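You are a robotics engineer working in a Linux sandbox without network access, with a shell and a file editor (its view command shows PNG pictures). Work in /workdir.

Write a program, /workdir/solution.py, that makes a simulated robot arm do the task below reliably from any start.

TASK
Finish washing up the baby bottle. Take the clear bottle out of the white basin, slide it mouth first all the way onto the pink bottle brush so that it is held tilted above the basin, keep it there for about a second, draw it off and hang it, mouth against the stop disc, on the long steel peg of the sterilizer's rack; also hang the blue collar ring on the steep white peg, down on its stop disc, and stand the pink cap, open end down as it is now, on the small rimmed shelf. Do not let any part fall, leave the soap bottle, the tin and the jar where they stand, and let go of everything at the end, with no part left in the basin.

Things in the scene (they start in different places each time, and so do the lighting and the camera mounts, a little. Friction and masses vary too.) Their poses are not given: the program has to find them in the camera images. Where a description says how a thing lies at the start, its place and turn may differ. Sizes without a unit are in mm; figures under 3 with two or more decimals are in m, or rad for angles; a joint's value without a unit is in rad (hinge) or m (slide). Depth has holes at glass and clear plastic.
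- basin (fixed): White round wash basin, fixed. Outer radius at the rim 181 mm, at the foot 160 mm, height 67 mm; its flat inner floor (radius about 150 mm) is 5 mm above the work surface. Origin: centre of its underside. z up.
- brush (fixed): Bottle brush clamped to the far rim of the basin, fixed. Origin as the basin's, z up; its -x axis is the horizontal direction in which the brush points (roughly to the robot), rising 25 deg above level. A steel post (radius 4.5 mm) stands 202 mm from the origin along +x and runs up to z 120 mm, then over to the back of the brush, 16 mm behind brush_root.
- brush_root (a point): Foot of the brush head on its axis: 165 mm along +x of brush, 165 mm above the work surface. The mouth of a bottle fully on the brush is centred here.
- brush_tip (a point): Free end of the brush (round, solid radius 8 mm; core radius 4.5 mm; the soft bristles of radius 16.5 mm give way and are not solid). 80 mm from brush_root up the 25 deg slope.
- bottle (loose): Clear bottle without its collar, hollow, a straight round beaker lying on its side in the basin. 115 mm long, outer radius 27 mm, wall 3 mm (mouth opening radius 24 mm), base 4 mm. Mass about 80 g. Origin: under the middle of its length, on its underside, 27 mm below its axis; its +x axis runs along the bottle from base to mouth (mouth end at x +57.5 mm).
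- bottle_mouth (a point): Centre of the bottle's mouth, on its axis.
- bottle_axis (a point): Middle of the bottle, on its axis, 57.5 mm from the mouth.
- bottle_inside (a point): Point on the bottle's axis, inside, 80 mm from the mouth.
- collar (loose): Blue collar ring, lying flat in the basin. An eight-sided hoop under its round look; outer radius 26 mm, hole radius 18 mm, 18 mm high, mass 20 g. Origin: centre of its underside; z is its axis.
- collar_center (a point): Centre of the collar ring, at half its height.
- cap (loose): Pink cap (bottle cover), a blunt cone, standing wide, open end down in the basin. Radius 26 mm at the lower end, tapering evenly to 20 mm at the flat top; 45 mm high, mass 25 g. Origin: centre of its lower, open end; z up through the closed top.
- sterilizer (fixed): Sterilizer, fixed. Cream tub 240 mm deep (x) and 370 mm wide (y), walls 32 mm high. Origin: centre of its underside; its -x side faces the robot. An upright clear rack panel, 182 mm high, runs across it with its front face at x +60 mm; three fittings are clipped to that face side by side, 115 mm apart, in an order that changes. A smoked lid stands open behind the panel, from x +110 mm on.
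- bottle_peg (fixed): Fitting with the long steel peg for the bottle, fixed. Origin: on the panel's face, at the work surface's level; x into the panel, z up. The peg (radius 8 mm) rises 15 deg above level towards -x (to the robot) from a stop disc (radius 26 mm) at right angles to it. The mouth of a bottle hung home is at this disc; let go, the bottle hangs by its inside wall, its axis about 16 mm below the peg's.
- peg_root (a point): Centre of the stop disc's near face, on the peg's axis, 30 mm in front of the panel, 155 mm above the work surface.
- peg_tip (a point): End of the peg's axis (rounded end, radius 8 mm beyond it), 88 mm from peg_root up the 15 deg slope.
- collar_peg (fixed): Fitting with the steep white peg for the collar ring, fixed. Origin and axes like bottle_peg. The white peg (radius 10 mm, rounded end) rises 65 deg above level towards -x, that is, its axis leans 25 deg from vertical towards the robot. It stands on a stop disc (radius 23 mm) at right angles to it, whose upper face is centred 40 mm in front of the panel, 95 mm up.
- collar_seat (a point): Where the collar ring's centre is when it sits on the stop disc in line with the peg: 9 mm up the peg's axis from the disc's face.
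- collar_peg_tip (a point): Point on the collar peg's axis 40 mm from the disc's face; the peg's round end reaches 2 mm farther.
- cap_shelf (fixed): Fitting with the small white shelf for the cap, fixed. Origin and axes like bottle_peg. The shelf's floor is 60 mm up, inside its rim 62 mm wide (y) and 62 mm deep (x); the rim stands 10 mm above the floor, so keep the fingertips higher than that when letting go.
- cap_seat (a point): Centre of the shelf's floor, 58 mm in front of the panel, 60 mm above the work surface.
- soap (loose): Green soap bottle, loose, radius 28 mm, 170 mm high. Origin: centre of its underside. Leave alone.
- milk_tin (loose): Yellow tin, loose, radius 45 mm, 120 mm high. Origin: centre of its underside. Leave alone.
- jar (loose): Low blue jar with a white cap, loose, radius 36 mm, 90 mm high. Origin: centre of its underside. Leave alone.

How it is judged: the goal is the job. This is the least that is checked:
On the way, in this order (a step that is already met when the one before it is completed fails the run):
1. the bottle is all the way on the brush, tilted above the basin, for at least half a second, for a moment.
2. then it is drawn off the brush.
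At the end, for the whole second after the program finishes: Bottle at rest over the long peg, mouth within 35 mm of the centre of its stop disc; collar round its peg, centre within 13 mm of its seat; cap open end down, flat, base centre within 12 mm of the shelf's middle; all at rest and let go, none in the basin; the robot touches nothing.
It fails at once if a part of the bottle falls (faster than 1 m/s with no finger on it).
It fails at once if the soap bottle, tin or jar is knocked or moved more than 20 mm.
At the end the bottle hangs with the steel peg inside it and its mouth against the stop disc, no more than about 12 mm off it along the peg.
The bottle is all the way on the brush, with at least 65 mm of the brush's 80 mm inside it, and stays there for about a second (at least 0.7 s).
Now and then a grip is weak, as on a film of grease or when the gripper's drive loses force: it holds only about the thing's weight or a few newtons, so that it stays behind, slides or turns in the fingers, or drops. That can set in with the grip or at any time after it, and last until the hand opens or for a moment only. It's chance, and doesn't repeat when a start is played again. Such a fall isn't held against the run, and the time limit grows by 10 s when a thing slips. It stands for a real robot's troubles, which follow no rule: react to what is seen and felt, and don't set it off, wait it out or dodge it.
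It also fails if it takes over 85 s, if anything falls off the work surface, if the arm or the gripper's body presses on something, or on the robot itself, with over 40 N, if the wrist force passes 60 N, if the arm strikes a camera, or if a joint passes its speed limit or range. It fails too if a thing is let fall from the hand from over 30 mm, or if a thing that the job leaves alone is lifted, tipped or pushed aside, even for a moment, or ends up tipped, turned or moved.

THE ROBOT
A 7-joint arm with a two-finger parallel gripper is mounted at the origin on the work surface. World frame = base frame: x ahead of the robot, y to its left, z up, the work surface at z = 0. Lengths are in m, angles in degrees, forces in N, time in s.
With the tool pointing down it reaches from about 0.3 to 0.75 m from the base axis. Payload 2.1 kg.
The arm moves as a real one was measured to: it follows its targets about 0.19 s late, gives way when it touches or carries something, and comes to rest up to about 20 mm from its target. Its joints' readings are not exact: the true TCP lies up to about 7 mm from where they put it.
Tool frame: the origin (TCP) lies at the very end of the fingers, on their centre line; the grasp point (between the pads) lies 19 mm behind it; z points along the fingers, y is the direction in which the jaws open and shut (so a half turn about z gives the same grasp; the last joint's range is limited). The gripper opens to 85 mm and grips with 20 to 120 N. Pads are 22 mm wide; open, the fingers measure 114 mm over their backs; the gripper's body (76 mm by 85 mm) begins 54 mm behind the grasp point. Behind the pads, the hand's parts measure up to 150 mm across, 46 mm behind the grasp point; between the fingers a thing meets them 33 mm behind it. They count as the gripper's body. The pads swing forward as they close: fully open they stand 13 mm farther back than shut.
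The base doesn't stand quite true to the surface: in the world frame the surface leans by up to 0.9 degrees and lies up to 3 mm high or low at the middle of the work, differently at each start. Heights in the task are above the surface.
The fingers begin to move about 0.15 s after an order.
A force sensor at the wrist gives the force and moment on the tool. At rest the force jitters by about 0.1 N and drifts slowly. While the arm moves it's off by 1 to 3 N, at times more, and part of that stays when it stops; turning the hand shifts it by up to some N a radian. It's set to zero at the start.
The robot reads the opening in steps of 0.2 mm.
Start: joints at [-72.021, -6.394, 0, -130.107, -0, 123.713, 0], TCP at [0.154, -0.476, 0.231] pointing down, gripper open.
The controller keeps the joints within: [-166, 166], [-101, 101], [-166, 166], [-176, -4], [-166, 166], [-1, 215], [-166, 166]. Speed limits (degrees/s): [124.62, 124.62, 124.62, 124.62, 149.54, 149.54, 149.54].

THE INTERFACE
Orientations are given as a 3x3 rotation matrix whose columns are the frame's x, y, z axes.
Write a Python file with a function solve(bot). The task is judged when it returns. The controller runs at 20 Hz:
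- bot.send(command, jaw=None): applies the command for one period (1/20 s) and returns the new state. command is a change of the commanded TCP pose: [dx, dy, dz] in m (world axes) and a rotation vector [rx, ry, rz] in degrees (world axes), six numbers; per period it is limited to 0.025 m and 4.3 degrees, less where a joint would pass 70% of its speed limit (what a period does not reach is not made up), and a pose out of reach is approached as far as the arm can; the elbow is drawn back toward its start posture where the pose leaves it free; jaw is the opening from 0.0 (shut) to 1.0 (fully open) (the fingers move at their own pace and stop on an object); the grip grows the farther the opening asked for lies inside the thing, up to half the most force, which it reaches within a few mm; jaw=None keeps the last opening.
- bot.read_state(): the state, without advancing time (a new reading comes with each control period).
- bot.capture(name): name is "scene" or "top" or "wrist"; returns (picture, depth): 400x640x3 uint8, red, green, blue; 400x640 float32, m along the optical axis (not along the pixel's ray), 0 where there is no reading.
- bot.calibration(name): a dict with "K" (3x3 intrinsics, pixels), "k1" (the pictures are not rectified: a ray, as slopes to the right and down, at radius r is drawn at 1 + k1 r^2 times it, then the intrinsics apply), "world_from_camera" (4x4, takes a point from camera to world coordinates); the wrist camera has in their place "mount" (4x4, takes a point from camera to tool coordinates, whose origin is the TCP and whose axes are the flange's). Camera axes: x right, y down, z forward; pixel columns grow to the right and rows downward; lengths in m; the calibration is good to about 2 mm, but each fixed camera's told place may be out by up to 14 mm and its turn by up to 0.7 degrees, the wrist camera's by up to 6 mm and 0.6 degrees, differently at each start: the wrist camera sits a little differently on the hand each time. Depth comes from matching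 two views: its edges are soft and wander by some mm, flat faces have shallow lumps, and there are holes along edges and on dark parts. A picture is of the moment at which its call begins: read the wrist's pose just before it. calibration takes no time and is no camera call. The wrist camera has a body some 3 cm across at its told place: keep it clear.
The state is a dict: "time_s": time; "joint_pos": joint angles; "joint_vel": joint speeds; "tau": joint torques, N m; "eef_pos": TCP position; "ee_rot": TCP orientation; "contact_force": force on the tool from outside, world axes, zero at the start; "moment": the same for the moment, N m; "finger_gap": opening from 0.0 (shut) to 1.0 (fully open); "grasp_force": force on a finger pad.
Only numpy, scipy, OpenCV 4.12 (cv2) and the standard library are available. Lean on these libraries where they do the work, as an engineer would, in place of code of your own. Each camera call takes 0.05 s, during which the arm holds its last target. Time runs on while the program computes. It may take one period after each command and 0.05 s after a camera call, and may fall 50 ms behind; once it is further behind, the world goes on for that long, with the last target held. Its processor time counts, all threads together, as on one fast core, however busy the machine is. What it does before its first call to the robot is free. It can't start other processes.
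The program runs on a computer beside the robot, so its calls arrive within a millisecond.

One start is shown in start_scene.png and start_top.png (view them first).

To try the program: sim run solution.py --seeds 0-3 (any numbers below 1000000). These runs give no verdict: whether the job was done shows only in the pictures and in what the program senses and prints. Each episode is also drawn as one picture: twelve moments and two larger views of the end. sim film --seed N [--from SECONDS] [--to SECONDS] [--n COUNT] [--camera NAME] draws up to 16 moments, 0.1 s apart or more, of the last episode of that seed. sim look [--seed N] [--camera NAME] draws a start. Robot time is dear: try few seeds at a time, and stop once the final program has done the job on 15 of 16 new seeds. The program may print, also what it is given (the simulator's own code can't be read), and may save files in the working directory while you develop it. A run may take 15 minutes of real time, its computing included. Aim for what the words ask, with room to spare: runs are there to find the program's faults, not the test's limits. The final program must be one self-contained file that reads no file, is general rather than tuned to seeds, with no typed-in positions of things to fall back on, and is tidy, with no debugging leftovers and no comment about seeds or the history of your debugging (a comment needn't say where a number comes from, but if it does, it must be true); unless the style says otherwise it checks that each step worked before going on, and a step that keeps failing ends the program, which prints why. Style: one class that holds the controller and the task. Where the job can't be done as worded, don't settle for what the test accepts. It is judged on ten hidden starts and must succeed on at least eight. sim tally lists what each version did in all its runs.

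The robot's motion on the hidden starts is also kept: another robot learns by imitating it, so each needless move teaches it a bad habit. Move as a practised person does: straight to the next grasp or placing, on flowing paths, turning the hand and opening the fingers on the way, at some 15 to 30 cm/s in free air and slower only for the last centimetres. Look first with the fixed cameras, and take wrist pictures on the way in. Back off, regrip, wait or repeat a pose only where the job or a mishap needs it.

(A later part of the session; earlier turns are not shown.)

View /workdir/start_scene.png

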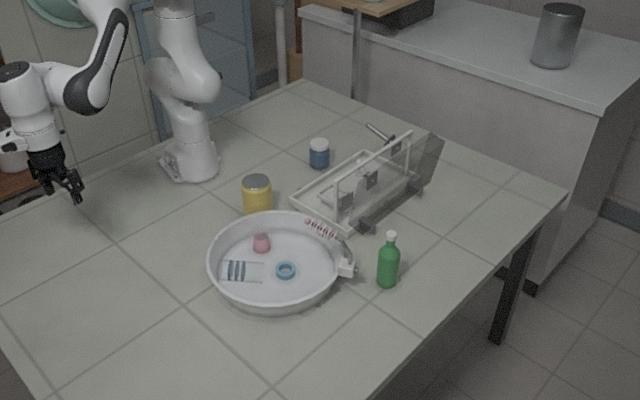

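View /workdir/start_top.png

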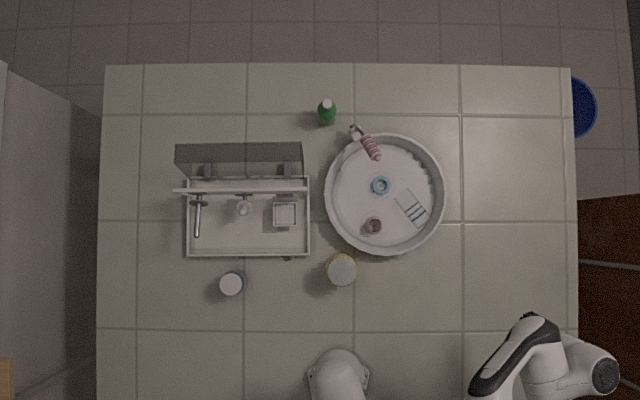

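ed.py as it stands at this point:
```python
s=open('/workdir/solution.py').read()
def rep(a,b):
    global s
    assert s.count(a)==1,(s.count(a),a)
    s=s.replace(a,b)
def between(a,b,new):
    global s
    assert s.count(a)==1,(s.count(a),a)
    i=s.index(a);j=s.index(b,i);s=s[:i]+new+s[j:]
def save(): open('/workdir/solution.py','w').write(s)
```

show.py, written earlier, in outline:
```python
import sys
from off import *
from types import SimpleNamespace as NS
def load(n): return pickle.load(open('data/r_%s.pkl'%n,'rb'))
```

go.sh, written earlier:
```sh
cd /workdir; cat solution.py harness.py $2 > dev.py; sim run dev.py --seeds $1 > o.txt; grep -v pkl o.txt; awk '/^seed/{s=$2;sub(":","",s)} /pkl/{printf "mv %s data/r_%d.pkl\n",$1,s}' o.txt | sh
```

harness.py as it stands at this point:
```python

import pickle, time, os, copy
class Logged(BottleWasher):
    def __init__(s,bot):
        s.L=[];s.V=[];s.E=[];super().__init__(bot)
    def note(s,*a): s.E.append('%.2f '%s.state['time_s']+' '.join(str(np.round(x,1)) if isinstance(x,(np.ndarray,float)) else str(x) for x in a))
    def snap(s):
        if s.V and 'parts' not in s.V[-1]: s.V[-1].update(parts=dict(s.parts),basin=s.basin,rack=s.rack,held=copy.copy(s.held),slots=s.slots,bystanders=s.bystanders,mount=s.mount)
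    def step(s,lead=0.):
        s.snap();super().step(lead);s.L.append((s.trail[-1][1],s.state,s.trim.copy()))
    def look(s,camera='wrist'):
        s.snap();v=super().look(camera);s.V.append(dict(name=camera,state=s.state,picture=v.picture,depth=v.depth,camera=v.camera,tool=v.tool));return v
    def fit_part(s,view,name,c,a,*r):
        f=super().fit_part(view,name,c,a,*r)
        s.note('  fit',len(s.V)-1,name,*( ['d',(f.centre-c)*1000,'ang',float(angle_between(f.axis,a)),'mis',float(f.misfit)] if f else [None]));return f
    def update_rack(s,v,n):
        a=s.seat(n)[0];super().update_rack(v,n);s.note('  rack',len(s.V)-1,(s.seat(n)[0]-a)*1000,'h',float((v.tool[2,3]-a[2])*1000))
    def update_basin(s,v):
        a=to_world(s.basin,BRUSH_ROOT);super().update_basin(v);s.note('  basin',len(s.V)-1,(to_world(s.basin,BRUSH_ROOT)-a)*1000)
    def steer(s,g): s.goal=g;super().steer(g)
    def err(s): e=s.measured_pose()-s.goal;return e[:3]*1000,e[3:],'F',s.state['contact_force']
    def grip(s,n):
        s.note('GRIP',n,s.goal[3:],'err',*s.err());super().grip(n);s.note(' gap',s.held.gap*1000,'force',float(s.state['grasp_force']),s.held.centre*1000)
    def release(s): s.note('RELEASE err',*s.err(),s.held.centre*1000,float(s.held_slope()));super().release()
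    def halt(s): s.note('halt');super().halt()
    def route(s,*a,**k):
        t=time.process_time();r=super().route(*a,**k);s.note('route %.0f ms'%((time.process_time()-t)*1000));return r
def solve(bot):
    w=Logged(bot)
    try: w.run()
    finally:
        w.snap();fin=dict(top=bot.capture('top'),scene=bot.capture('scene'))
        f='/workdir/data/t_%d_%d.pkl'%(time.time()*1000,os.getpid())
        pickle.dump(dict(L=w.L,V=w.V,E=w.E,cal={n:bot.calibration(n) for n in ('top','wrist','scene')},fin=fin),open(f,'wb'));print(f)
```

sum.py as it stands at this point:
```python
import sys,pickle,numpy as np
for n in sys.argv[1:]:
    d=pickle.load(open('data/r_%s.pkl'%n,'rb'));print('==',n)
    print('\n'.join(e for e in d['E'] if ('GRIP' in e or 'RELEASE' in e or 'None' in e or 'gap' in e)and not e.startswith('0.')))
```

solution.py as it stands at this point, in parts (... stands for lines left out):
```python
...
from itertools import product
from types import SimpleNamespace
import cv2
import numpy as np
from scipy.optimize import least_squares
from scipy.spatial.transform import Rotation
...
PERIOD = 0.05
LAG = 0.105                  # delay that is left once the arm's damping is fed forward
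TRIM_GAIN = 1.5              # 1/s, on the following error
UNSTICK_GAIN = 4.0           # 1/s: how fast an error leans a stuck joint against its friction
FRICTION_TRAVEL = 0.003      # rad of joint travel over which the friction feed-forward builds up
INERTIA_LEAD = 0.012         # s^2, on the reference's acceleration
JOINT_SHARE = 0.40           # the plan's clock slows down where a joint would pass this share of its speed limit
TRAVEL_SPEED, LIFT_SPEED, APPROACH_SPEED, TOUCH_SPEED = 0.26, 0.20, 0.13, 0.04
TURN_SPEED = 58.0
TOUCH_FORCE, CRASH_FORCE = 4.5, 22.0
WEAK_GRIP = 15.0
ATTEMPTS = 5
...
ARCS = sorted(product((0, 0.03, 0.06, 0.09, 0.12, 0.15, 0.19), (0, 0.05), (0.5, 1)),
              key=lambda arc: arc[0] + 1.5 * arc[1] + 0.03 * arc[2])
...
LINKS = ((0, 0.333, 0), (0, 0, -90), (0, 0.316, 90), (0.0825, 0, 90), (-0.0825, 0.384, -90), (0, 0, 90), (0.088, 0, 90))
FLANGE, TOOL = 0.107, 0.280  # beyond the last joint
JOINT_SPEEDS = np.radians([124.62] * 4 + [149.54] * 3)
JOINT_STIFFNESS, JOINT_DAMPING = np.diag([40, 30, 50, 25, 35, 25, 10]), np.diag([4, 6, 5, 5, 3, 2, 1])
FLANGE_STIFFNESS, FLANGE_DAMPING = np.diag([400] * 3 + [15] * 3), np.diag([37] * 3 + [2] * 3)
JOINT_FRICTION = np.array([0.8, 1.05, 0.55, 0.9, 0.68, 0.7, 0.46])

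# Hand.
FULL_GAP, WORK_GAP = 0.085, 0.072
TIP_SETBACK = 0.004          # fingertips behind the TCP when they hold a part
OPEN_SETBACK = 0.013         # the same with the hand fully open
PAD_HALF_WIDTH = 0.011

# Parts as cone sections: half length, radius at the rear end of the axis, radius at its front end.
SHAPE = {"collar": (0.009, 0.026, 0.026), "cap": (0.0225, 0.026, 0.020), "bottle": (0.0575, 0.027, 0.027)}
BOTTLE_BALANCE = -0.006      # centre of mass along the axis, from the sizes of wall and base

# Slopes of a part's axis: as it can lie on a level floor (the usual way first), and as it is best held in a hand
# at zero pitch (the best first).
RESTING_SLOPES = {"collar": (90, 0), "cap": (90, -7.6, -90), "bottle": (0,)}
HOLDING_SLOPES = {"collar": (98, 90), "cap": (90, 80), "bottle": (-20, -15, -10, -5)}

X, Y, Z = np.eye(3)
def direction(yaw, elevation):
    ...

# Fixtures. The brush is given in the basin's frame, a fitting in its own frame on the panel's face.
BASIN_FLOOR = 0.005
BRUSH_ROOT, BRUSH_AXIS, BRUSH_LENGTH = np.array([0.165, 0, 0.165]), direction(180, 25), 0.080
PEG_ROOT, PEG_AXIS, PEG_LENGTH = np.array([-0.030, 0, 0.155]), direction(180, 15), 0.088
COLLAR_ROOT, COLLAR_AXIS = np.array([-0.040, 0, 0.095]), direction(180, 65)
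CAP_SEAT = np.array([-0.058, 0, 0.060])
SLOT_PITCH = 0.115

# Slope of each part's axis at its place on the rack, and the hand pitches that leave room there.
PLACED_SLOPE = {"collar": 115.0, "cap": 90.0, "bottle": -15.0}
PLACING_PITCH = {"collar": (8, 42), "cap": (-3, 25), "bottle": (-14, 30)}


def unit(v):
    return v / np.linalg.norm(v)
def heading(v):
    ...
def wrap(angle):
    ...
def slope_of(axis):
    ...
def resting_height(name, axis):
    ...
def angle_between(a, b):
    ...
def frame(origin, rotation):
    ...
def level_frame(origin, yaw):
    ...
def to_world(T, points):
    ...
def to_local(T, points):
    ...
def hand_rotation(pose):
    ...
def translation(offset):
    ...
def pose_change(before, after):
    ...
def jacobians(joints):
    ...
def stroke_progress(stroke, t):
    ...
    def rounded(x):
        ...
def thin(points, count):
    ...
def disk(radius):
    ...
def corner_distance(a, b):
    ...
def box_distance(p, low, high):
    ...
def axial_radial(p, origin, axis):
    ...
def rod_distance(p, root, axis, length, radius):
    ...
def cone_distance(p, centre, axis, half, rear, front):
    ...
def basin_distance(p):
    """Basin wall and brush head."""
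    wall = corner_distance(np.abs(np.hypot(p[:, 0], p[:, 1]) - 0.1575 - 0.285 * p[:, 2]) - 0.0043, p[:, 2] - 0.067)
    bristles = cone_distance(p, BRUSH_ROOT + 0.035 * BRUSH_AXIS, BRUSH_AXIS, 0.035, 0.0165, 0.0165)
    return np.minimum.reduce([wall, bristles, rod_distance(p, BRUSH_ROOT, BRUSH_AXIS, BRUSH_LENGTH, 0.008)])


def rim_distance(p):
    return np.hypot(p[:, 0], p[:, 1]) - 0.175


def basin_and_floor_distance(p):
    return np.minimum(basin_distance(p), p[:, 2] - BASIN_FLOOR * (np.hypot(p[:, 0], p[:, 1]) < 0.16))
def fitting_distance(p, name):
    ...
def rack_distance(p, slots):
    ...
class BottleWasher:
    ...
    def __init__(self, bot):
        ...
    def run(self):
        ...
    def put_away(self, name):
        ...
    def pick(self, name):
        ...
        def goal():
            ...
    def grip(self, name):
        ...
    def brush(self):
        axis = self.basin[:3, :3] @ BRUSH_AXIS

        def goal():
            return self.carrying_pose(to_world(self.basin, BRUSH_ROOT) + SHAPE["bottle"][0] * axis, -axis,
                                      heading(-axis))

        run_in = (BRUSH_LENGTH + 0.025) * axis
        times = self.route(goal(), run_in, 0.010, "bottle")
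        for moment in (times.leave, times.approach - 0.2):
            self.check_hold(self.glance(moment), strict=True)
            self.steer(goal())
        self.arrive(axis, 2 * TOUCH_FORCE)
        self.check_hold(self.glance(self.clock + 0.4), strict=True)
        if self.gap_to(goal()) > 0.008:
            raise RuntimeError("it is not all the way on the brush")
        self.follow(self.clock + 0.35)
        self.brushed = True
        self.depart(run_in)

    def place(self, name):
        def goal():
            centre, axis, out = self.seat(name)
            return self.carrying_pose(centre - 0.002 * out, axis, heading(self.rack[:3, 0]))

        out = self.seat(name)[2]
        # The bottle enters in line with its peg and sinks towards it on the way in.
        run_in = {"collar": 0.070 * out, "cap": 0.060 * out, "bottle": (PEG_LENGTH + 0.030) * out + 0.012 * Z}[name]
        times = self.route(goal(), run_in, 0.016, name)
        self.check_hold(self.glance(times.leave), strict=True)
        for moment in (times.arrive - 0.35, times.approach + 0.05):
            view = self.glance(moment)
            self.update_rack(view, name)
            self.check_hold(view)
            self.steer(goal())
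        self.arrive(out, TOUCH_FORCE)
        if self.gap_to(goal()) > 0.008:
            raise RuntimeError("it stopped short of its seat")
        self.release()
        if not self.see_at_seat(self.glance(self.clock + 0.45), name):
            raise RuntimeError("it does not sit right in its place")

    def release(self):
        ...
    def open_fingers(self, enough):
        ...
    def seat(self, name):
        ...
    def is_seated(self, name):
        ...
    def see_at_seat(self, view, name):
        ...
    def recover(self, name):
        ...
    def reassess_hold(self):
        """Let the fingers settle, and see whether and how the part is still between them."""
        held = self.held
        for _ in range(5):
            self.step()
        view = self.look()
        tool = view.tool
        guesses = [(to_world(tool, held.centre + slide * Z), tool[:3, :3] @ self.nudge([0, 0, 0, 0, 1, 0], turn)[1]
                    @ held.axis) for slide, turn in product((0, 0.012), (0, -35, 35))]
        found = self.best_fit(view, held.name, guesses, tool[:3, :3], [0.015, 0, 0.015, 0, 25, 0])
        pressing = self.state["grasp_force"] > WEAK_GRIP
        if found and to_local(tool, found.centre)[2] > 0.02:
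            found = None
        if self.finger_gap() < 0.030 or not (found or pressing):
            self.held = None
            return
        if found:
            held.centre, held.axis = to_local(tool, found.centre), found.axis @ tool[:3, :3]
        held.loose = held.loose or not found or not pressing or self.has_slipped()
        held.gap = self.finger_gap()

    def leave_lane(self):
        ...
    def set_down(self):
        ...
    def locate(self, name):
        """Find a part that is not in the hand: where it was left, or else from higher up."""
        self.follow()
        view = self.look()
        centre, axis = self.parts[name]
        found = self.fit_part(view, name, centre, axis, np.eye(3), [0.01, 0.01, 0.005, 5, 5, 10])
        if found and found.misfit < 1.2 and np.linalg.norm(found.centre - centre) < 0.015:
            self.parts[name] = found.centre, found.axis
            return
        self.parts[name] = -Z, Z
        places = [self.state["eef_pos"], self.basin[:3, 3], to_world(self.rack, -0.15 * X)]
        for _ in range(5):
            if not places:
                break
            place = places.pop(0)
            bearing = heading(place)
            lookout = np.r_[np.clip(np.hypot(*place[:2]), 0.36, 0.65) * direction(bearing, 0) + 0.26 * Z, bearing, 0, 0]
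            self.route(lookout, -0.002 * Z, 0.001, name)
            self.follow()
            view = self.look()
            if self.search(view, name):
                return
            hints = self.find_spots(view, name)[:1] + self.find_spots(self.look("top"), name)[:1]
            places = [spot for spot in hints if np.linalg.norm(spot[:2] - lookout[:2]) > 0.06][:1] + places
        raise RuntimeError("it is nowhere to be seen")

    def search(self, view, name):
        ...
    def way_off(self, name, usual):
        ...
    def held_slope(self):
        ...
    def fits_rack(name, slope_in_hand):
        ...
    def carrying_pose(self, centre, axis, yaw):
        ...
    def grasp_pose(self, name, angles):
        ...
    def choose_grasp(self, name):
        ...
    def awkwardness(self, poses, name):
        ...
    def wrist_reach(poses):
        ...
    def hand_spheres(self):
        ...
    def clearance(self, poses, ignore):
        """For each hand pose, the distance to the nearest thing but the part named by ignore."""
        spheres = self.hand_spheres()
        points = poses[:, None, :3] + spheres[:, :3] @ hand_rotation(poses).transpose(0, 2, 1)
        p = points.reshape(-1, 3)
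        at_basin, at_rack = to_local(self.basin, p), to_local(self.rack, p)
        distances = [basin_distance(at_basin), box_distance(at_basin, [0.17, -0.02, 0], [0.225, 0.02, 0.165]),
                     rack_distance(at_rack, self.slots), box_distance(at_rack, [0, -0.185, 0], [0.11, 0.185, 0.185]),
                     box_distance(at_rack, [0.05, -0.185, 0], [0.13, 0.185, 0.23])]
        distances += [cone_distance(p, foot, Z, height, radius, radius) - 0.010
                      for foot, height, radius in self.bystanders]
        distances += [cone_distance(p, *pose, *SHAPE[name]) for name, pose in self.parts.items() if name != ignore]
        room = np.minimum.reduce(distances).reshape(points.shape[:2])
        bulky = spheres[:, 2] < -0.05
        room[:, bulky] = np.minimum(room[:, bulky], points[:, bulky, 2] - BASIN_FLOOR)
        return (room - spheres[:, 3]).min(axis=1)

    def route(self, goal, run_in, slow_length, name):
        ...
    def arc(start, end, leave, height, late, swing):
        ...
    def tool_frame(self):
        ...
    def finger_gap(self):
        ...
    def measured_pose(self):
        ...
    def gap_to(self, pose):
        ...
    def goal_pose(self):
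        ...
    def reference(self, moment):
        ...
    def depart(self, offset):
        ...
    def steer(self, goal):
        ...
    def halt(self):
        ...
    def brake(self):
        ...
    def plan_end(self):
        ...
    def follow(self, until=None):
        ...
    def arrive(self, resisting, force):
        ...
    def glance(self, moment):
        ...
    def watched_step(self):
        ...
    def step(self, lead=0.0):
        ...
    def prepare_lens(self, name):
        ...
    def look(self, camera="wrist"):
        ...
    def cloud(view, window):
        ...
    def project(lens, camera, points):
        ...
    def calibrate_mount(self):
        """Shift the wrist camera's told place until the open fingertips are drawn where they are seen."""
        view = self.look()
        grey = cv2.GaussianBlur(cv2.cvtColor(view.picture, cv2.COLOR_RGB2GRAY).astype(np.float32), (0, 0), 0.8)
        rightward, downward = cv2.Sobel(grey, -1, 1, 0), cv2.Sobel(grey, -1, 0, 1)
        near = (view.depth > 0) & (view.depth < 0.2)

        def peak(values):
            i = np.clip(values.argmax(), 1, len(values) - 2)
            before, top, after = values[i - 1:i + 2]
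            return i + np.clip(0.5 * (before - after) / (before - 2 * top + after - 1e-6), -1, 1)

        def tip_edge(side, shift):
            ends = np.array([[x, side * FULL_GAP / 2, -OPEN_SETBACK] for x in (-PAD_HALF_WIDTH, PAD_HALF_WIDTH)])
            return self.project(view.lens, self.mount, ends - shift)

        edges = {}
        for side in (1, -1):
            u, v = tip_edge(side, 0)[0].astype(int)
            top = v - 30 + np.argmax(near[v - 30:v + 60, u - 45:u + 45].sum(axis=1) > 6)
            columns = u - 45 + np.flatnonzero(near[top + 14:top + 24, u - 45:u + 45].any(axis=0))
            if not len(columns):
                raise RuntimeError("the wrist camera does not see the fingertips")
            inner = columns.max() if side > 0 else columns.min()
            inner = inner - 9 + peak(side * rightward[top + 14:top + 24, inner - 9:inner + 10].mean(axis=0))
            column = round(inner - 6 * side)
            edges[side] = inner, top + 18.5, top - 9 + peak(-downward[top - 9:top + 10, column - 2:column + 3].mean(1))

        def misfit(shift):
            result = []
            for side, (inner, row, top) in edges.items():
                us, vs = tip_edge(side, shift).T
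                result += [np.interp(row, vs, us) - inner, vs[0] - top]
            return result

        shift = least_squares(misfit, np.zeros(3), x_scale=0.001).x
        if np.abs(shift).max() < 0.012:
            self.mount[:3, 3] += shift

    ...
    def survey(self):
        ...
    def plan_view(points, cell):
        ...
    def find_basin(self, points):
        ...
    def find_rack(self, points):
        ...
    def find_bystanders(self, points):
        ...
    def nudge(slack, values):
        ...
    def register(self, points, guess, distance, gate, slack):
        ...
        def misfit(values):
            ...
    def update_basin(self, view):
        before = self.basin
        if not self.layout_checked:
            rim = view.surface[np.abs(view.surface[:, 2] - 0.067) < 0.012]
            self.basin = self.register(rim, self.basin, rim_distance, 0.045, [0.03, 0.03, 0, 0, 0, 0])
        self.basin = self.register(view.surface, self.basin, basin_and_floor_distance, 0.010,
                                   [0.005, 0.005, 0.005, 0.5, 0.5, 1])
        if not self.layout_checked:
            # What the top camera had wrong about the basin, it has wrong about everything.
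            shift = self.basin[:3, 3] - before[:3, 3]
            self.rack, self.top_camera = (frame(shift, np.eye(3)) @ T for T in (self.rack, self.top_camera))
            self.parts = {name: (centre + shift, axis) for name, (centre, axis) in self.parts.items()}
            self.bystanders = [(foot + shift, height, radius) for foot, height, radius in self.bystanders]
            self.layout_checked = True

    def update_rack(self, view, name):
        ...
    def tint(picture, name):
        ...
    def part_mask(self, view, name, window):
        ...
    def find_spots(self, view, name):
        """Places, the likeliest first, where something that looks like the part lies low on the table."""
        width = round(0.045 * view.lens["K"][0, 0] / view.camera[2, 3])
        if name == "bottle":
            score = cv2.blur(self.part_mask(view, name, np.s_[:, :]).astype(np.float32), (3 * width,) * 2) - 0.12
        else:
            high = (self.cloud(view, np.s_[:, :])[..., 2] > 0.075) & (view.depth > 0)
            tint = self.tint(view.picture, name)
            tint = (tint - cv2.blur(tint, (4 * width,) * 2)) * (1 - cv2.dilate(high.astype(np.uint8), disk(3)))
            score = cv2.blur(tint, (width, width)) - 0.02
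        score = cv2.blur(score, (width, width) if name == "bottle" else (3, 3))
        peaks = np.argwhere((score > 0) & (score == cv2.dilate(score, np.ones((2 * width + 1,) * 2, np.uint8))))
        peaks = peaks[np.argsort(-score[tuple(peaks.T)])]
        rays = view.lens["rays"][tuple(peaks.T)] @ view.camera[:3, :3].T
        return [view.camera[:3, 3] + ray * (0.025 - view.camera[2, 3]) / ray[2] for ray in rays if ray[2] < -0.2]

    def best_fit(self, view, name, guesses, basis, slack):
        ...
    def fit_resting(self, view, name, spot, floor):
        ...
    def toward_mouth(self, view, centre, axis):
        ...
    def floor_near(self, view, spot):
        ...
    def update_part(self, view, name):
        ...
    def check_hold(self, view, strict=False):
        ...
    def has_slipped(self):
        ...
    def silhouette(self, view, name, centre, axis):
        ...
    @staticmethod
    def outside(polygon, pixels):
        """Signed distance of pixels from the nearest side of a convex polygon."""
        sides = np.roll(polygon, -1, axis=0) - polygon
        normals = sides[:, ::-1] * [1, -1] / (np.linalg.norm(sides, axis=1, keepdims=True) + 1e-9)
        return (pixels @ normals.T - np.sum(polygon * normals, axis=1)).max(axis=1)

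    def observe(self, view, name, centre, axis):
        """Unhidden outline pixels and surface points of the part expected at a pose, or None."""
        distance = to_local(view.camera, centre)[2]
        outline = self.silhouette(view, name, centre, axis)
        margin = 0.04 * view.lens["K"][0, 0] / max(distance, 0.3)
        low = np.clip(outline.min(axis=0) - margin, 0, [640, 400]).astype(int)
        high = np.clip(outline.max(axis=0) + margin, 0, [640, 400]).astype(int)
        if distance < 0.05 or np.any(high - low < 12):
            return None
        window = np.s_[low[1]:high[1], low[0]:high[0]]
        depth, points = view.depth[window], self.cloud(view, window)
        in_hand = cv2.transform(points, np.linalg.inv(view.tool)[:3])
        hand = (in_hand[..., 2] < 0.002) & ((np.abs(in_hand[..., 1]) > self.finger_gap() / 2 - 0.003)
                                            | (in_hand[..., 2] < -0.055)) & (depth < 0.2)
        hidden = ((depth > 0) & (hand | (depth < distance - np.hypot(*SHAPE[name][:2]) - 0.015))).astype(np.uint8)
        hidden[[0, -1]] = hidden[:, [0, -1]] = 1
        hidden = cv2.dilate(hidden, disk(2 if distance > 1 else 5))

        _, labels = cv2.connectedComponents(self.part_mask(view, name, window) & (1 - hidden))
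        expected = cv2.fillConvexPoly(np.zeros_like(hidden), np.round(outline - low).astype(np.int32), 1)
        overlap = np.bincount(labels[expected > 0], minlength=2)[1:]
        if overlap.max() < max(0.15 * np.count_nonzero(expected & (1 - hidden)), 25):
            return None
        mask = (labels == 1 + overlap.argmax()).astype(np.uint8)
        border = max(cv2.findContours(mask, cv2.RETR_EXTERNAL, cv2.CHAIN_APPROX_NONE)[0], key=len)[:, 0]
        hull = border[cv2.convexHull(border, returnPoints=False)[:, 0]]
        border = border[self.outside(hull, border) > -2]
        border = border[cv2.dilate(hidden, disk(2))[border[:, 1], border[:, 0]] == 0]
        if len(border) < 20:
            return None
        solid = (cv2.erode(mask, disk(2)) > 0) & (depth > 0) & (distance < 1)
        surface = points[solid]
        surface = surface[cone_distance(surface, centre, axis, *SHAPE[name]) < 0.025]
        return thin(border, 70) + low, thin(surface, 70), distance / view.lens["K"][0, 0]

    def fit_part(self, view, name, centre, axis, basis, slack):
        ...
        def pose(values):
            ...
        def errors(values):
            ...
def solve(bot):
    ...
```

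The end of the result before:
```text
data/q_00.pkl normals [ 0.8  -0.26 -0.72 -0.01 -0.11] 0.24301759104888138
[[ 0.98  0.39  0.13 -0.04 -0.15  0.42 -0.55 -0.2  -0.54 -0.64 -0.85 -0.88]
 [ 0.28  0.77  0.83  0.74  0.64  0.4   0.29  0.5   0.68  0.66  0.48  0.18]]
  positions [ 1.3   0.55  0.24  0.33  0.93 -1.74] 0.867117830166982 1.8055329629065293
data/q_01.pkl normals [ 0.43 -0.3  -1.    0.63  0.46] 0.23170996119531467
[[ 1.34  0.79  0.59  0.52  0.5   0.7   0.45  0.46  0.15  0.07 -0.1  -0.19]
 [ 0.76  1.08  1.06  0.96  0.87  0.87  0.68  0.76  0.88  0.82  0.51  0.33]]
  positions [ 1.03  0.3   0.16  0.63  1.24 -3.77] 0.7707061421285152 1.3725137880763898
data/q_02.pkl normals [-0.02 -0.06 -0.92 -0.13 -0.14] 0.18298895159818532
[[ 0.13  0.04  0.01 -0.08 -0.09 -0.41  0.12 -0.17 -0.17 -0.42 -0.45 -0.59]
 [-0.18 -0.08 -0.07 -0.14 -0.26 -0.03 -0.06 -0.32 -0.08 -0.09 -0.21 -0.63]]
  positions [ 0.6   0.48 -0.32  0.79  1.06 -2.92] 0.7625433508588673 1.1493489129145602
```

```bash
cd /workdir; export OMP_NUM_THREADS=1 OPENBLAS_NUM_THREADS=1; python3 - <<'E'
from ed import *
rep('PAD_HALF_WIDTH = 0.011\n','''PAD_HALF_WIDTH = 0.011
CAMERA_AIM = (0.85, 0.5, 0)  # turn (tool axes) that makes wrist views from different places agree on average
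''')
rep('''        view = self.look()
        grey =''','''        self.mount[:3, :3] = Rotation.from_rotvec(CAMERA_AIM, degrees=True).as_matrix() @ self.mount[:3, :3]
        view = self.look()
        grey =''')
rep('''Shift the wrist camera's told place until''','''Correct the wrist camera's aim, then shift it until''')
rep('if np.abs(shift).max() < 0.012','if np.abs(shift).max() < 0.014')
rep('[0.005, 0.005, 0.005, 0.5, 0.5, 1])','[0.005, 0.005, 0.005, 0, 0, 0])')
rep('def rim_distance','''def part_distance(p, name, centre, axis):
    solid = cone_distance(p, centre, axis, *SHAPE[name])
    return np.maximum(solid, COLLAR_HOLE - axial_radial(p, centre, axis)[1]) if name == "collar" else solid


def rim_distance''')
rep('BOTTLE_BALANCE = ','COLLAR_HOLE = 0.018\nBOTTLE_BALANCE = ')
between('    def observe(','\n\ndef solve','''    def glazed(self, view, window):
        """Pixels that look into the rack's clear panel or lid, where the depth has holes of its own."""
        rays = cv2.transform(view.lens["rays"][window], self.rack[:3, :3].T @ view.camera[:3, :3]) + 1e-9
        low, high = ((corner - to_local(self.rack, view.camera[:3, 3])).astype(np.float32) / rays for corner in GLAZING)
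        enter, leave = cv2.split(np.minimum(low, high)), cv2.split(np.maximum(low, high))
        return np.maximum.reduce(enter).clip(0) < np.minimum.reduce(leave)

    def observe(self, view, name, centre, axis):
        """What is seen of the part expected at a pose: its mask, unhidden outline and surface points. Or None."""
        distance = to_local(view.camera, centre)[2]
        if distance < 0.05:
            return None
        outline = self.silhouette(view, name, centre, axis)
        margin = 0.04 * view.lens["K"][0, 0] / max(distance, 0.3)
        low = np.clip(outline.min(axis=0) - margin, 0, [640, 400]).astype(int)
        high = np.clip(outline.max(axis=0) + margin, 0, [640, 400]).astype(int)
        if np.any(high - low < 12):
            return None
        window = np.s_[low[1]:high[1], low[0]:high[0]]
        depth, points = view.depth[window], self.cloud(view, window)
        in_hand = cv2.transform(points, np.linalg.inv(view.tool)[:3])
        hand = (in_hand[..., 2] < 0.002) & ((np.abs(in_hand[..., 1]) > self.finger_gap() / 2 - 0.003)
                                            | (in_hand[..., 2] < -0.055)) & (depth < 0.2)
        top = centre[2] + resting_height(name, -axis) + (-0.003 if name == "bottle" else 0.012)
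        hidden = (depth > 0) & (hand | ((points[..., 2] > top) & (depth < distance)))
        if name == "bottle":
            hidden |= self.glazed(view, window)
        hidden[[0, -1]] = hidden[:, [0, -1]] = True
        hidden = cv2.dilate(hidden.astype(np.uint8), disk(2 if distance > 1 else 5))

        _, labels = cv2.connectedComponents(self.part_mask(view, name, window) & (1 - hidden))
        expected = self.filled(outline - low, 1 - hidden)
        overlap = np.bincount(labels[expected], minlength=2)[1:]
        if overlap.max() < max(0.15 * np.count_nonzero(expected), 25):
            return None
        mask = (labels == 1 + overlap.argmax()).astype(np.uint8)
        border = max(cv2.findContours(mask, cv2.RETR_EXTERNAL, cv2.CHAIN_APPROX_NONE)[0], key=len)[:, 0]
        hull = border[cv2.convexHull(border, returnPoints=False)[:, 0]]
        border = border[self.outside(hull, border) > -2]
        border = border[cv2.dilate(hidden, disk(2))[border[:, 1], border[:, 0]] == 0]
        if len(border) < 20:
            return None
        surface = points[(cv2.erode(mask, disk(2)) > 0) & (depth > 0) & (distance < 1)]
        surface = surface[part_distance(surface, name, centre, axis) < 0.025]
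        return SimpleNamespace(border=thin(border, 70) + low, surface=thin(surface, 70), corner=low, mask=mask > 0,
                               visible=1 - hidden, pixel_size=distance / view.lens["K"][0, 0])

    @staticmethod
    def filled(polygon, visible):
        return (cv2.fillConvexPoly(np.zeros_like(visible), np.round(polygon).astype(np.int32), 1) & visible) > 0

    def fit_part(self, view, name, centre, axis, basis, slack):
        """Pose, near the expected one, that suits the part's outline and depth; slack is along and about basis."""
        seen = self.observe(view, name, centre, axis)
        if seen is None:
            return None
        noise = max(0.001, 0.7 * seen.pixel_size)

        def pose(values):
            shift, rotation = self.nudge(slack, values)
            return centre + basis @ shift, basis @ rotation @ basis.T @ axis

        def errors(values):
            at = pose(values)
            outline_error = (self.outside(self.silhouette(view, name, *at), seen.border) + 0.5) * seen.pixel_size
            return np.r_[outline_error, part_distance(seen.surface, name, *at)] / noise

        values = np.zeros(np.count_nonzero(slack))
        for loss in ("soft_l1", "cauchy"):
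            values = least_squares(lambda v: np.r_[errors(v), v], values, loss=loss, max_nfev=8, xtol=0.01,
                                   ftol=0.005).x
        centre, axis = pose(values)
        drawn = self.filled(self.silhouette(view, name, centre, axis) - seen.corner, seen.visible)
        match = np.count_nonzero(drawn & seen.mask) / np.count_nonzero(drawn | seen.mask)
        misfit = np.mean(np.minimum(np.abs(errors(values)), 3))
        if misfit > 1.6 or match < (0.8 if name == "bottle" else 0.25) or np.abs(values).max() > 4:
            return None
        return SimpleNamespace(centre=centre, axis=axis, misfit=misfit, match=match)
''')
rep('SLOT_PITCH = 0.115\n','''SLOT_PITCH = 0.115
GLAZING = np.array([[0, -0.190, 0], [0.130, 0.190, 0.230]])  # box round the panel and the lid, in the rack's frame
''')
rep('''            score = cv2.blur(self.part_mask(view, name, np.s_[:, :]).astype(np.float32), (3 * width,) * 2) - 0.12
''','''            holes = self.part_mask(view, name, np.s_[:, :]) & ~self.glazed(view, np.s_[:, :])
            score = cv2.blur(holes.astype(np.float32), (3 * width,) * 2) - 0.12
''')
rep('''box_distance(at_rack, [0, -0.185, 0], [0.11, 0.185, 0.185]),
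                     box_distance(at_rack, [0.05, -0.185, 0], [0.13, 0.185, 0.23])]''','''box_distance(at_rack, GLAZING[0], [0.05, 0.19, 0.185]),
                     box_distance(at_rack, GLAZING[0] + 0.05 * X, GLAZING[1])]''')
between('''        for moment in (times.leave, times.approach - 0.2):''','''        self.follow(self.clock + 0.35)''','''        self.check_hold(self.glance(times.leave), strict=True)
        view = self.glance(times.approach - 0.2)
        self.update_basin(view)
        self.check_hold(view, strict=True)
        self.steer(goal())
        self.see_brush(self.glance(times.approach + 0.65))
        self.steer(goal())
        self.arrive(axis, 2 * TOUCH_FORCE)
        view = self.glance(self.clock + 0.45)
        self.check_hold(view, strict=True)
        self.see_brush(view)
        if self.gap_to(goal()) > 0.009:
            raise RuntimeError("it is not all the way on the brush")
''')
rep('''    def update_rack(''','''    def see_brush(self, view):
        """Correct the brush's place from its pink tip, which shows through the bottle."""
        tip = to_world(self.basin, BRUSH_ROOT + BRUSH_LENGTH * BRUSH_AXIS)
        scale = view.lens["K"][0, 0] / to_local(view.camera, tip)[2]
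        tint = self.tint(view.picture, "cap")
        width = round(0.011 * scale)
        score = cv2.blur(tint, (width, width)) - cv2.blur(tint, (3 * width, 3 * width))
        middle = np.round(self.project(view.lens, view.camera, tip[None])[0]).astype(int).tolist()
        near = cv2.circle(np.zeros(score.shape, np.uint8), middle, round(0.018 * scale), 1, -1)
        _, strength, _, (u, v) = cv2.minMaxLoc(score, near)
        self.strength = strength
        if strength > 0.05:
            ray = view.camera[:3, :3] @ view.lens["rays"][v, u]
            seen = view.camera[:3, 3] + ray * (tip[2] - view.camera[2, 3]) / ray[2]
            self.basin = frame(seen - tip, np.eye(3)) @ self.basin

    def update_rack(''')
save()
E
python3 - <<'E'
s=open('/workdir/harness.py').read()
s=s.replace("'mis',float(f.misfit)]","'mis',float(f.misfit),'match %.2f'%f.match]")
s=s.replace("    def steer(","""    def see_brush(s,v):
        a=s.basin[:3,3];r=super().see_brush(v);s.note('  BRUSH',len(s.V)-1,(s.basin[:3,3]-a)*1000,'%.2f'%getattr(s,'strength',0),*s.err());return r
    def steer(""")
open('/workdir/harness.py','w').write(s)
E
cat > t19.py <<'E'
from show import *
for n,i in ((0,23),(1,18),(1,19)):
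    w,v=restore(load(n),i);a=w.basin[:3,3];t=time.process_time();w.see_brush(v);print(w.strength,(w.basin[:3,3]-a)*1000,time.process_time()-t)
d=load(2)
for i in (14,15,19,23):
    w,v=restore(d,i);t=time.process_time();print(w.update_part(v,'bottle'),w.parts['bottle'][0]*1000,time.process_time()-t)
for i in (17,21,25):
    w,v=restore(d,i);t=time.process_time();print(w.search(v,'bottle'),w.parts['bottle'][0]*1000,time.process_time()-t)
E
python3 t19.py; python3 off.py | cut -c1-90 | head -16 | wc -l; sh go.sh 2-5; sed -i "s/'GRIP' in e or/'GRIP' in e or 'BRUSH' in e or/" sum.py; python3 sum.py 2 3 4 5; python3 show.py 2
```

View /workdir/pics/m.png

```text
0.19154341518878937 [-4.2  1.5  0. ] 0.003470621000000007
0.18397071957588196 [-5.2 11.3  0. ] 0.003173121000000001
0.050656747072935104 [17.8 -5.4  0. ] 0.0026026110000000324
True [ 429.6 -147.1   32.4] 0.01631320699999994
True [ 429.2 -146.8   30.7] 0.01082278400000003
True [ 429.2 -146.9   30.7] 0.012573265
True [ 429.  -146.9   30.7] 0.012537185000000006
False [ 427.9 -152.6   29.5] 0.04926967900000001
False [ 427.7 -152.3   29.3] 0.053328920999999974
False [640.2 101.6  70. ] 0.055378731000000014
0
seed 2: stopped at 42.08 s: the program stopped with an error, or used up its computing time (42.08 s, 1.43 s of it while the program computed)
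  peaks (forces smoothed over 0.04 s; joint_speed as a share of its limit): {'wrist_N': 8.98, 'joint_speed': 0.39}
  printed:
    Traceback (most recent call last):
      File "/workdir/dev.py", line 1278, in solve
        pickle.dump(dict(L=w.L,V=w.V,E=w.E,cal={n:bot.calibration(n) for n in ('top','wrist','scene')},fin=fin),open(f,'wb'));print(f)
        ~~~~~~~~~~~^^^^^^^^^^^^^^^^^^^^^^^^^^^^^^^^^^^^^^^^^^^^^^^^^^^^^^^^^^^^^^^^^^^^^^^^^^^^^^^^^^^^^^^^^^^^^^^^^^^^^^^^^^
    OSError: [Errno 27] File too large
    12.2 s, cap: it is not where it was last seen
    22.9 s, cap: it is nowhere to be seen
    29.2 s, cap: it is nowhere to be seen
    35.6 s, cap: it is nowhere to be seen
    41.9 s, cap: it is nowhere to be seen
    Stopped: the cap is not put away after 5 attempts (it is nowhere to be seen).
seed 3: ran (1.55 s, 0.05 s of it while the program computed)
  peaks (forces smoothed over 0.04 s; joint_speed as a share of its limit): {'wrist_N': 0.12, 'joint_speed': 0.0}
  printed:
    Stopped: the bottle's outline is not clear.
seed 4: ran (1.56 s, 0.06 s of it while the program computed)
  peaks (forces smoothed over 0.04 s; joint_speed as a share of its limit): {'wrist_N': 0.07, 'joint_speed': 0.0}
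  printed:
    Stopped: the bottle's outline is not clear.
seed 5: ran (1.56 s, 0.06 s of it while the program computed)
  peaks (forces smoothed over 0.04 s; joint_speed as a share of its limit): {'wrist_N': 0.06, 'joint_speed': 0.0}
  printed:
    Stopped: the bottle's outline is not clear.
seed 2 drawn, picture: /workdir/pics/film_33_2.png
4 run
== 2
3.25 GRIP collar [17.9 -8.   0. ] err [ 1.4 -0.4  0.5] [ 0.9 -0.1  0.3] F [-0.3  0.5 -0.1]
3.65  gap 50.6 force 62.2 [-1.9 -0.  -7.2]
8.20 RELEASE err [1.  1.4 2.3] [-0.1 -0.  -0. ] F [-6.3 -1.8  8.3] [-0.2 -0.  -7.6] 97.9
13.20 GRIP cap [-34.7   0.    0. ] err [ 5.7 -1.7 -3.7] [-0.2 -0.1  0.4] F [ 0.   0.1 -0.1]
13.60  gap 45.2 force 60.7 [ -4.   0. -12.]
17.65 RELEASE err [6.3 3.  3. ] [ 0.1 -0.2 -0.2] F [-2.6 -0.4  5.1] [ -2.8  -0.  -14.7] 90.5
25.15   fit 17 bottle None
25.15   fit 17 bottle None
25.15   fit 17 bottle None
31.33   fit 21 bottle None
31.33   fit 21 bottle None
31.33   fit 21 bottle None
37.48   fit 25 bottle None
37.48   fit 25 bottle None
37.48   fit 25 bottle None
37.48   fit 25 bottle None
39.79   fit 27 bottle None
== 3

== 4

== 5

0.05   fit 1 bottle d [-1.4  0.   0. ] ang 57.0 mis 0.4
0.05   fit 1 bottle d [-1.4  0.4  0. ] ang 63.3 mis 0.4
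0.05   fit 1 bottle d [-1.4  0.4  0. ] ang 3.3 mis 0.4
0.05 route 0 ms
1.75   basin 2 [ -8.8 -10.3  -2.2]
1.75   fit 2 collar d [-1.8 -2.   0. ] ang 0.0 mis 0.7
2.60   fit 3 collar d [ 3.  -0.1  0. ] ang 0.0 mis 0.7
3.25 GRIP collar [17.9 -8.   0. ] err [ 1.4 -0.4  0.5] [ 0.9 -0.1  0.3] F [-0.3  0.5 -0.1]
3.65  gap 50.6 force 62.2 [-1.9 -0.  -7.2]
3.65 route 9 ms
4.20   fit 4 collar d [ 1.9  0.6 -0. ] ang 1.8 mis 1.0
6.70   rack 5 [1.7 5.1 7.2] h 145.6
6.70   fit 5 collar d [-0.6 -0.1  0.2] ang 1.8 mis 1.3
7.30   rack 6 [0.6 1.4 1. ] h 87.7
7.30   fit 6 collar d [ 0.2  0.  -0. ] ang 0.2 mis 1.1
8.20 halt
8.20 RELEASE err [1.  1.4 2.3] [-0.1 -0.  -0. ] F [-6.3 -1.8  8.3] [-0.2 -0.  -7.6] 97.9
8.90   fit 7 collar d [-4.8  1.6 -2.1] ang 1.4 mis 0.8
8.90 route 16 ms
11.20   basin 8 [1.8 2.7 4.1]
11.20   fit 8 cap d [ 6.8 -1.8  0. ] ang 0.0 mis 1.1
12.05   fit 9 cap d [0.  2.3 0. ] ang 0.0 mis 0.8
13.20 GRIP cap [-34.7   0.    0. ] err [ 5.7 -1.7 -3.7] [-0.2 -0.1  0.4] F [ 0.   0.1 -0.1]
13.60  gap 45.2 force 60.7 [ -4.   0. -12.]
13.60 route 23 ms
14.15   fit 10 cap d [ 0.9 -0.6  1.8] ang 0.5 mis 0.3
16.05   rack 11 [-0.9 -3.2 -1.7] h 166.0
16.05   fit 11 cap d [ 0.1 -0.   0.9] ang 0.1 mis 0.3
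16.75   rack 12 [-0.2  2.   0.5] h 67.0
16.75   fit 12 cap d [-0. -0.  0.] ang 0.3 mis 0.3
17.65 halt
17.65 RELEASE err [6.3 3.  3. ] [ 0.1 -0.2 -0.2] F [-2.6 -0.4  5.1] [ -2.8  -0.  -14.7] 90.5
18.35   fit 13 cap d [ 4.6  1.8 -0.2] ang 2.4 mis 0.7
18.35 route 8 ms
20.00   basin 14 [1.  1.4 1.2]
20.00   fit 14 bottle d [ 7.7 -1.1  0. ] ang 0.2 mis 1.3
20.85   fit 15 bottle d [-5.1  7.7  0. ] ang 0.3 mis 0.3
23.05   fit 16 bottle d [ 11.9 -19.4  -5.1] ang 8.9 mis 1.2
23.05 route 2 ms
25.15   fit 17 bottle d [  4.  -25.4   5.3] ang 97.8 mis 1.5
25.15   fit 17 bottle None
25.15   fit 17 bottle None
25.15   fit 17 bottle d [-18.5 -20.7   0. ] ang 38.3 mis 1.4
25.15   fit 17 bottle None
25.15   fit 17 bottle d [-52.8   6.9  14. ] ang 65.4 mis 1.8
25.15   fit 17 bottle d [-2.7  1.1  0. ] ang 57.1 mis 0.3
25.15   fit 17 bottle d [-2.7  1.1  0. ] ang 63.0 mis 0.3
25.15   fit 17 bottle d [-2.7  1.1  0. ] ang 3.0 mis 0.3
25.15   fit 17 bottle d [ 0.7 -0.7 -2.8] ang 1.1 mis 0.2
25.15 route 4 ms
26.13   basin 18 [-1.3 -1.8 -0.9]
26.13   fit 18 bottle d [0.1 1.5 0. ] ang 0.1 mis 0.4
27.03   fit 19 bottle d [ 12.3 -12.7   0. ] ang 0.8 mis 1.4
29.28   fit 20 bottle d [-9.2 13.4 -2.3] ang 0.9 mis 0.2
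29.28 route 4 ms
31.33   fit 21 bottle None
31.33   fit 21 bottle None
31.33   fit 21 bottle d [-30.4  -8.2   0. ] ang 17.1 mis 1.6
31.33   fit 21 bottle d [-26.6 -58.    0. ] ang 41.0 mis 0.6
31.33   fit 21 bottle d [-68.  -79.8   0. ] ang 25.4 mis 1.1
31.33   fit 21 bottle None
31.33   fit 21 bottle d [-3.4  0.8  0. ] ang 57.1 mis 0.3
31.33   fit 21 bottle d [-3.3  0.8  0. ] ang 62.9 mis 0.3
31.33   fit 21 bottle d [-3.3  0.8  0. ] ang 2.9 mis 0.3
31.33   fit 21 bottle d [ 0.6 -0.5 -3. ] ang 0.6 mis 0.2
31.33 route 4 ms
32.27   basin 22 [-0.  -0.3 -0.2]
32.27   fit 22 bottle d [-0.   1.3  0. ] ang 0.1 mis 0.4
33.23   fit 23 bottle d [ 12.4 -12.6   0. ] ang 0.6 mis 1.3
35.42   fit 24 bottle d [-8.4 12.2 -2.5] ang 1.2 mis 0.3
35.42 route 0 ms
37.48   fit 25 bottle d [  2.7 -37.8  12.8] ang 115.0 mis 1.1
37.48   fit 25 bottle None
37.48   fit 25 bottle None
37.48   fit 25 bottle None
37.48   fit 25 bottle d [-56.8 -11.9   0. ] ang 26.7 mis 0.7
37.48   fit 25 bottle d [-28.5 -19.8  37.4] ang 15.6 mis 0.9
37.48   fit 25 bottle d [-30.9  -8.1   0. ] ang 18.2 mis 1.6
37.48   fit 25 bottle d [-27.7 -54.8   0. ] ang 38.4 mis 0.5
37.48   fit 25 bottle d [-68.2 -80.1   0. ] ang 25.1 mis 1.0
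37.48   fit 25 bottle None
37.48 route 4 ms
38.99   basin 26 [1.1 0.8 1.4]
38.99   fit 26 bottle d [19.  29.9  0.5] ang 4.1 mis 0.4
39.79   fit 27 bottle None
39.94 halt
39.99 halt
Traceback (most recent call last):
  File "/workdir/off.py", line 24, in <module>
    d=pickle.load(open(f,'rb'));t0=time.process_time();w=S.BottleWasher(Bot(d,d['state']));t1=time.process_time();w.calibrate_mount();t2=time.process_time();w.survey();t3=time.process_time()
                                                                                                                                                             ~~~~~~~~^^
  File "/workdir/solution.py", line 925, in survey
    raise RuntimeError("the bottle's outline is not clear")
RuntimeError: the bottle's outline is not clear
```

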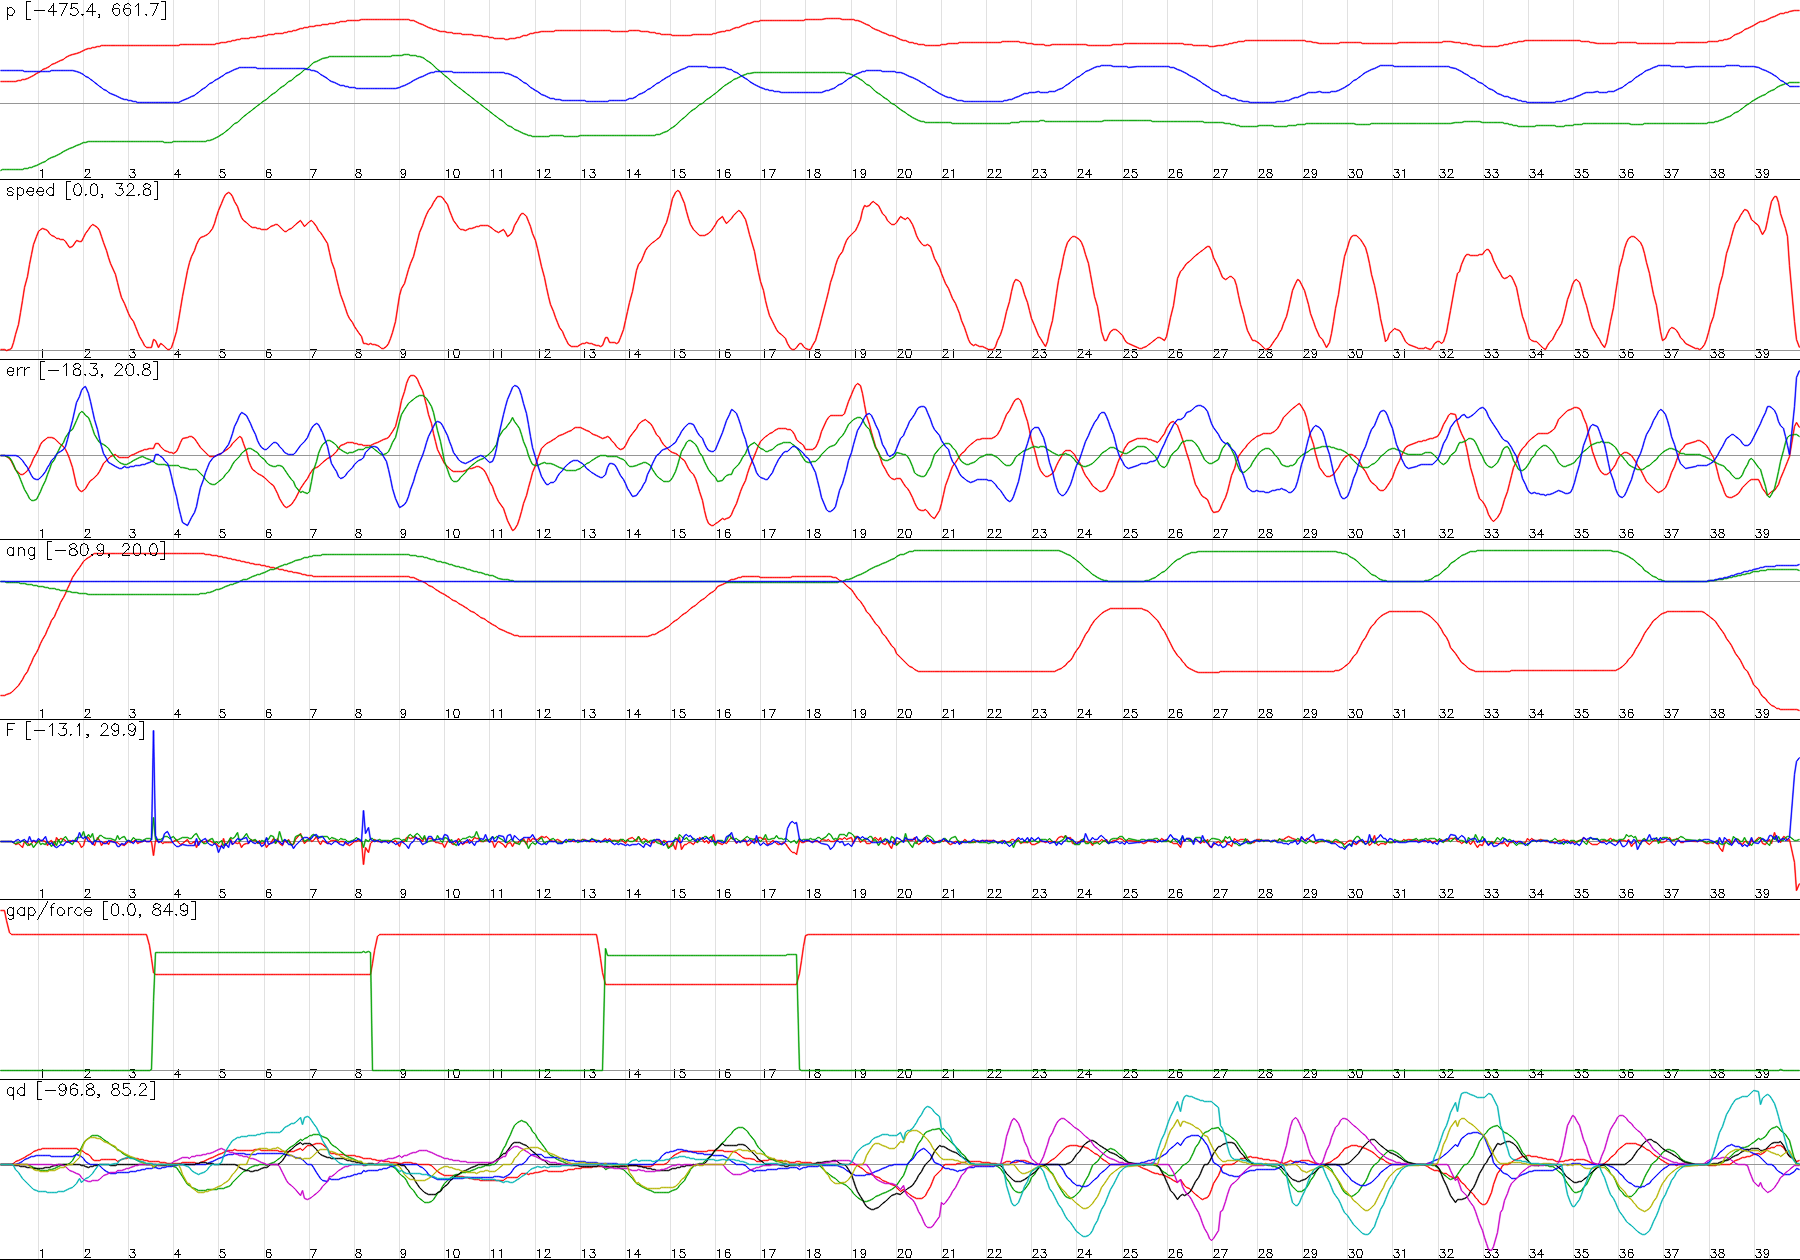

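```bash
cd /workdir; export OMP_NUM_THREADS=1 OPENBLAS_NUM_THREADS=1; rm -f data/t_*; cat > t20.py <<'E'
from show import *
import types
src=open('solution.py').read().replace("        if misfit > 1.6","        print('   ',name,'%.2f %.2f'%(misfit,match),values,len(seen.border),len(seen.surface))\n        if misfit > 1.6")
exec(src,S.__dict__)
d=pickle.load(open('data/p_03.pkl','rb'));w=S.BottleWasher(Bot(d,d['state']))
try:w.survey()
except RuntimeError as e:print(e)
d=load(2)
for i in (8,9):
    w,v=restore(d,i);print(w.update_part(v,'cap'))
w,v=restore(d,17);print(w.find_spots(v,'bottle'),w.search(v,'bottle'))
E
python3 t20.py
```

```text
    bottle 2.20 0.92 [-0.1 -0.1  0.5] 70 0
    bottle 2.52 0.92 [-0.1 -0.1 -1. ] 70 0
    bottle 2.75 0.92 [-0.1 -0.1  2. ] 70 0
the bottle's outline is not clear
    cap 1.15 0.80 [ 0. -0.] 70 70
True
    cap 0.75 0.90 [-0. -0.] 70 70
True
    bottle 2.87 0.96 [-0.1  0.1 -1.4] 70 0
    bottle 2.93 0.96 [-0.1  0.1  1.6] 70 0
    bottle 1.87 0.96 [-0.1  0.1  0.1] 70 0
[array([ 0.4, -0.2,  0. ])] False
```

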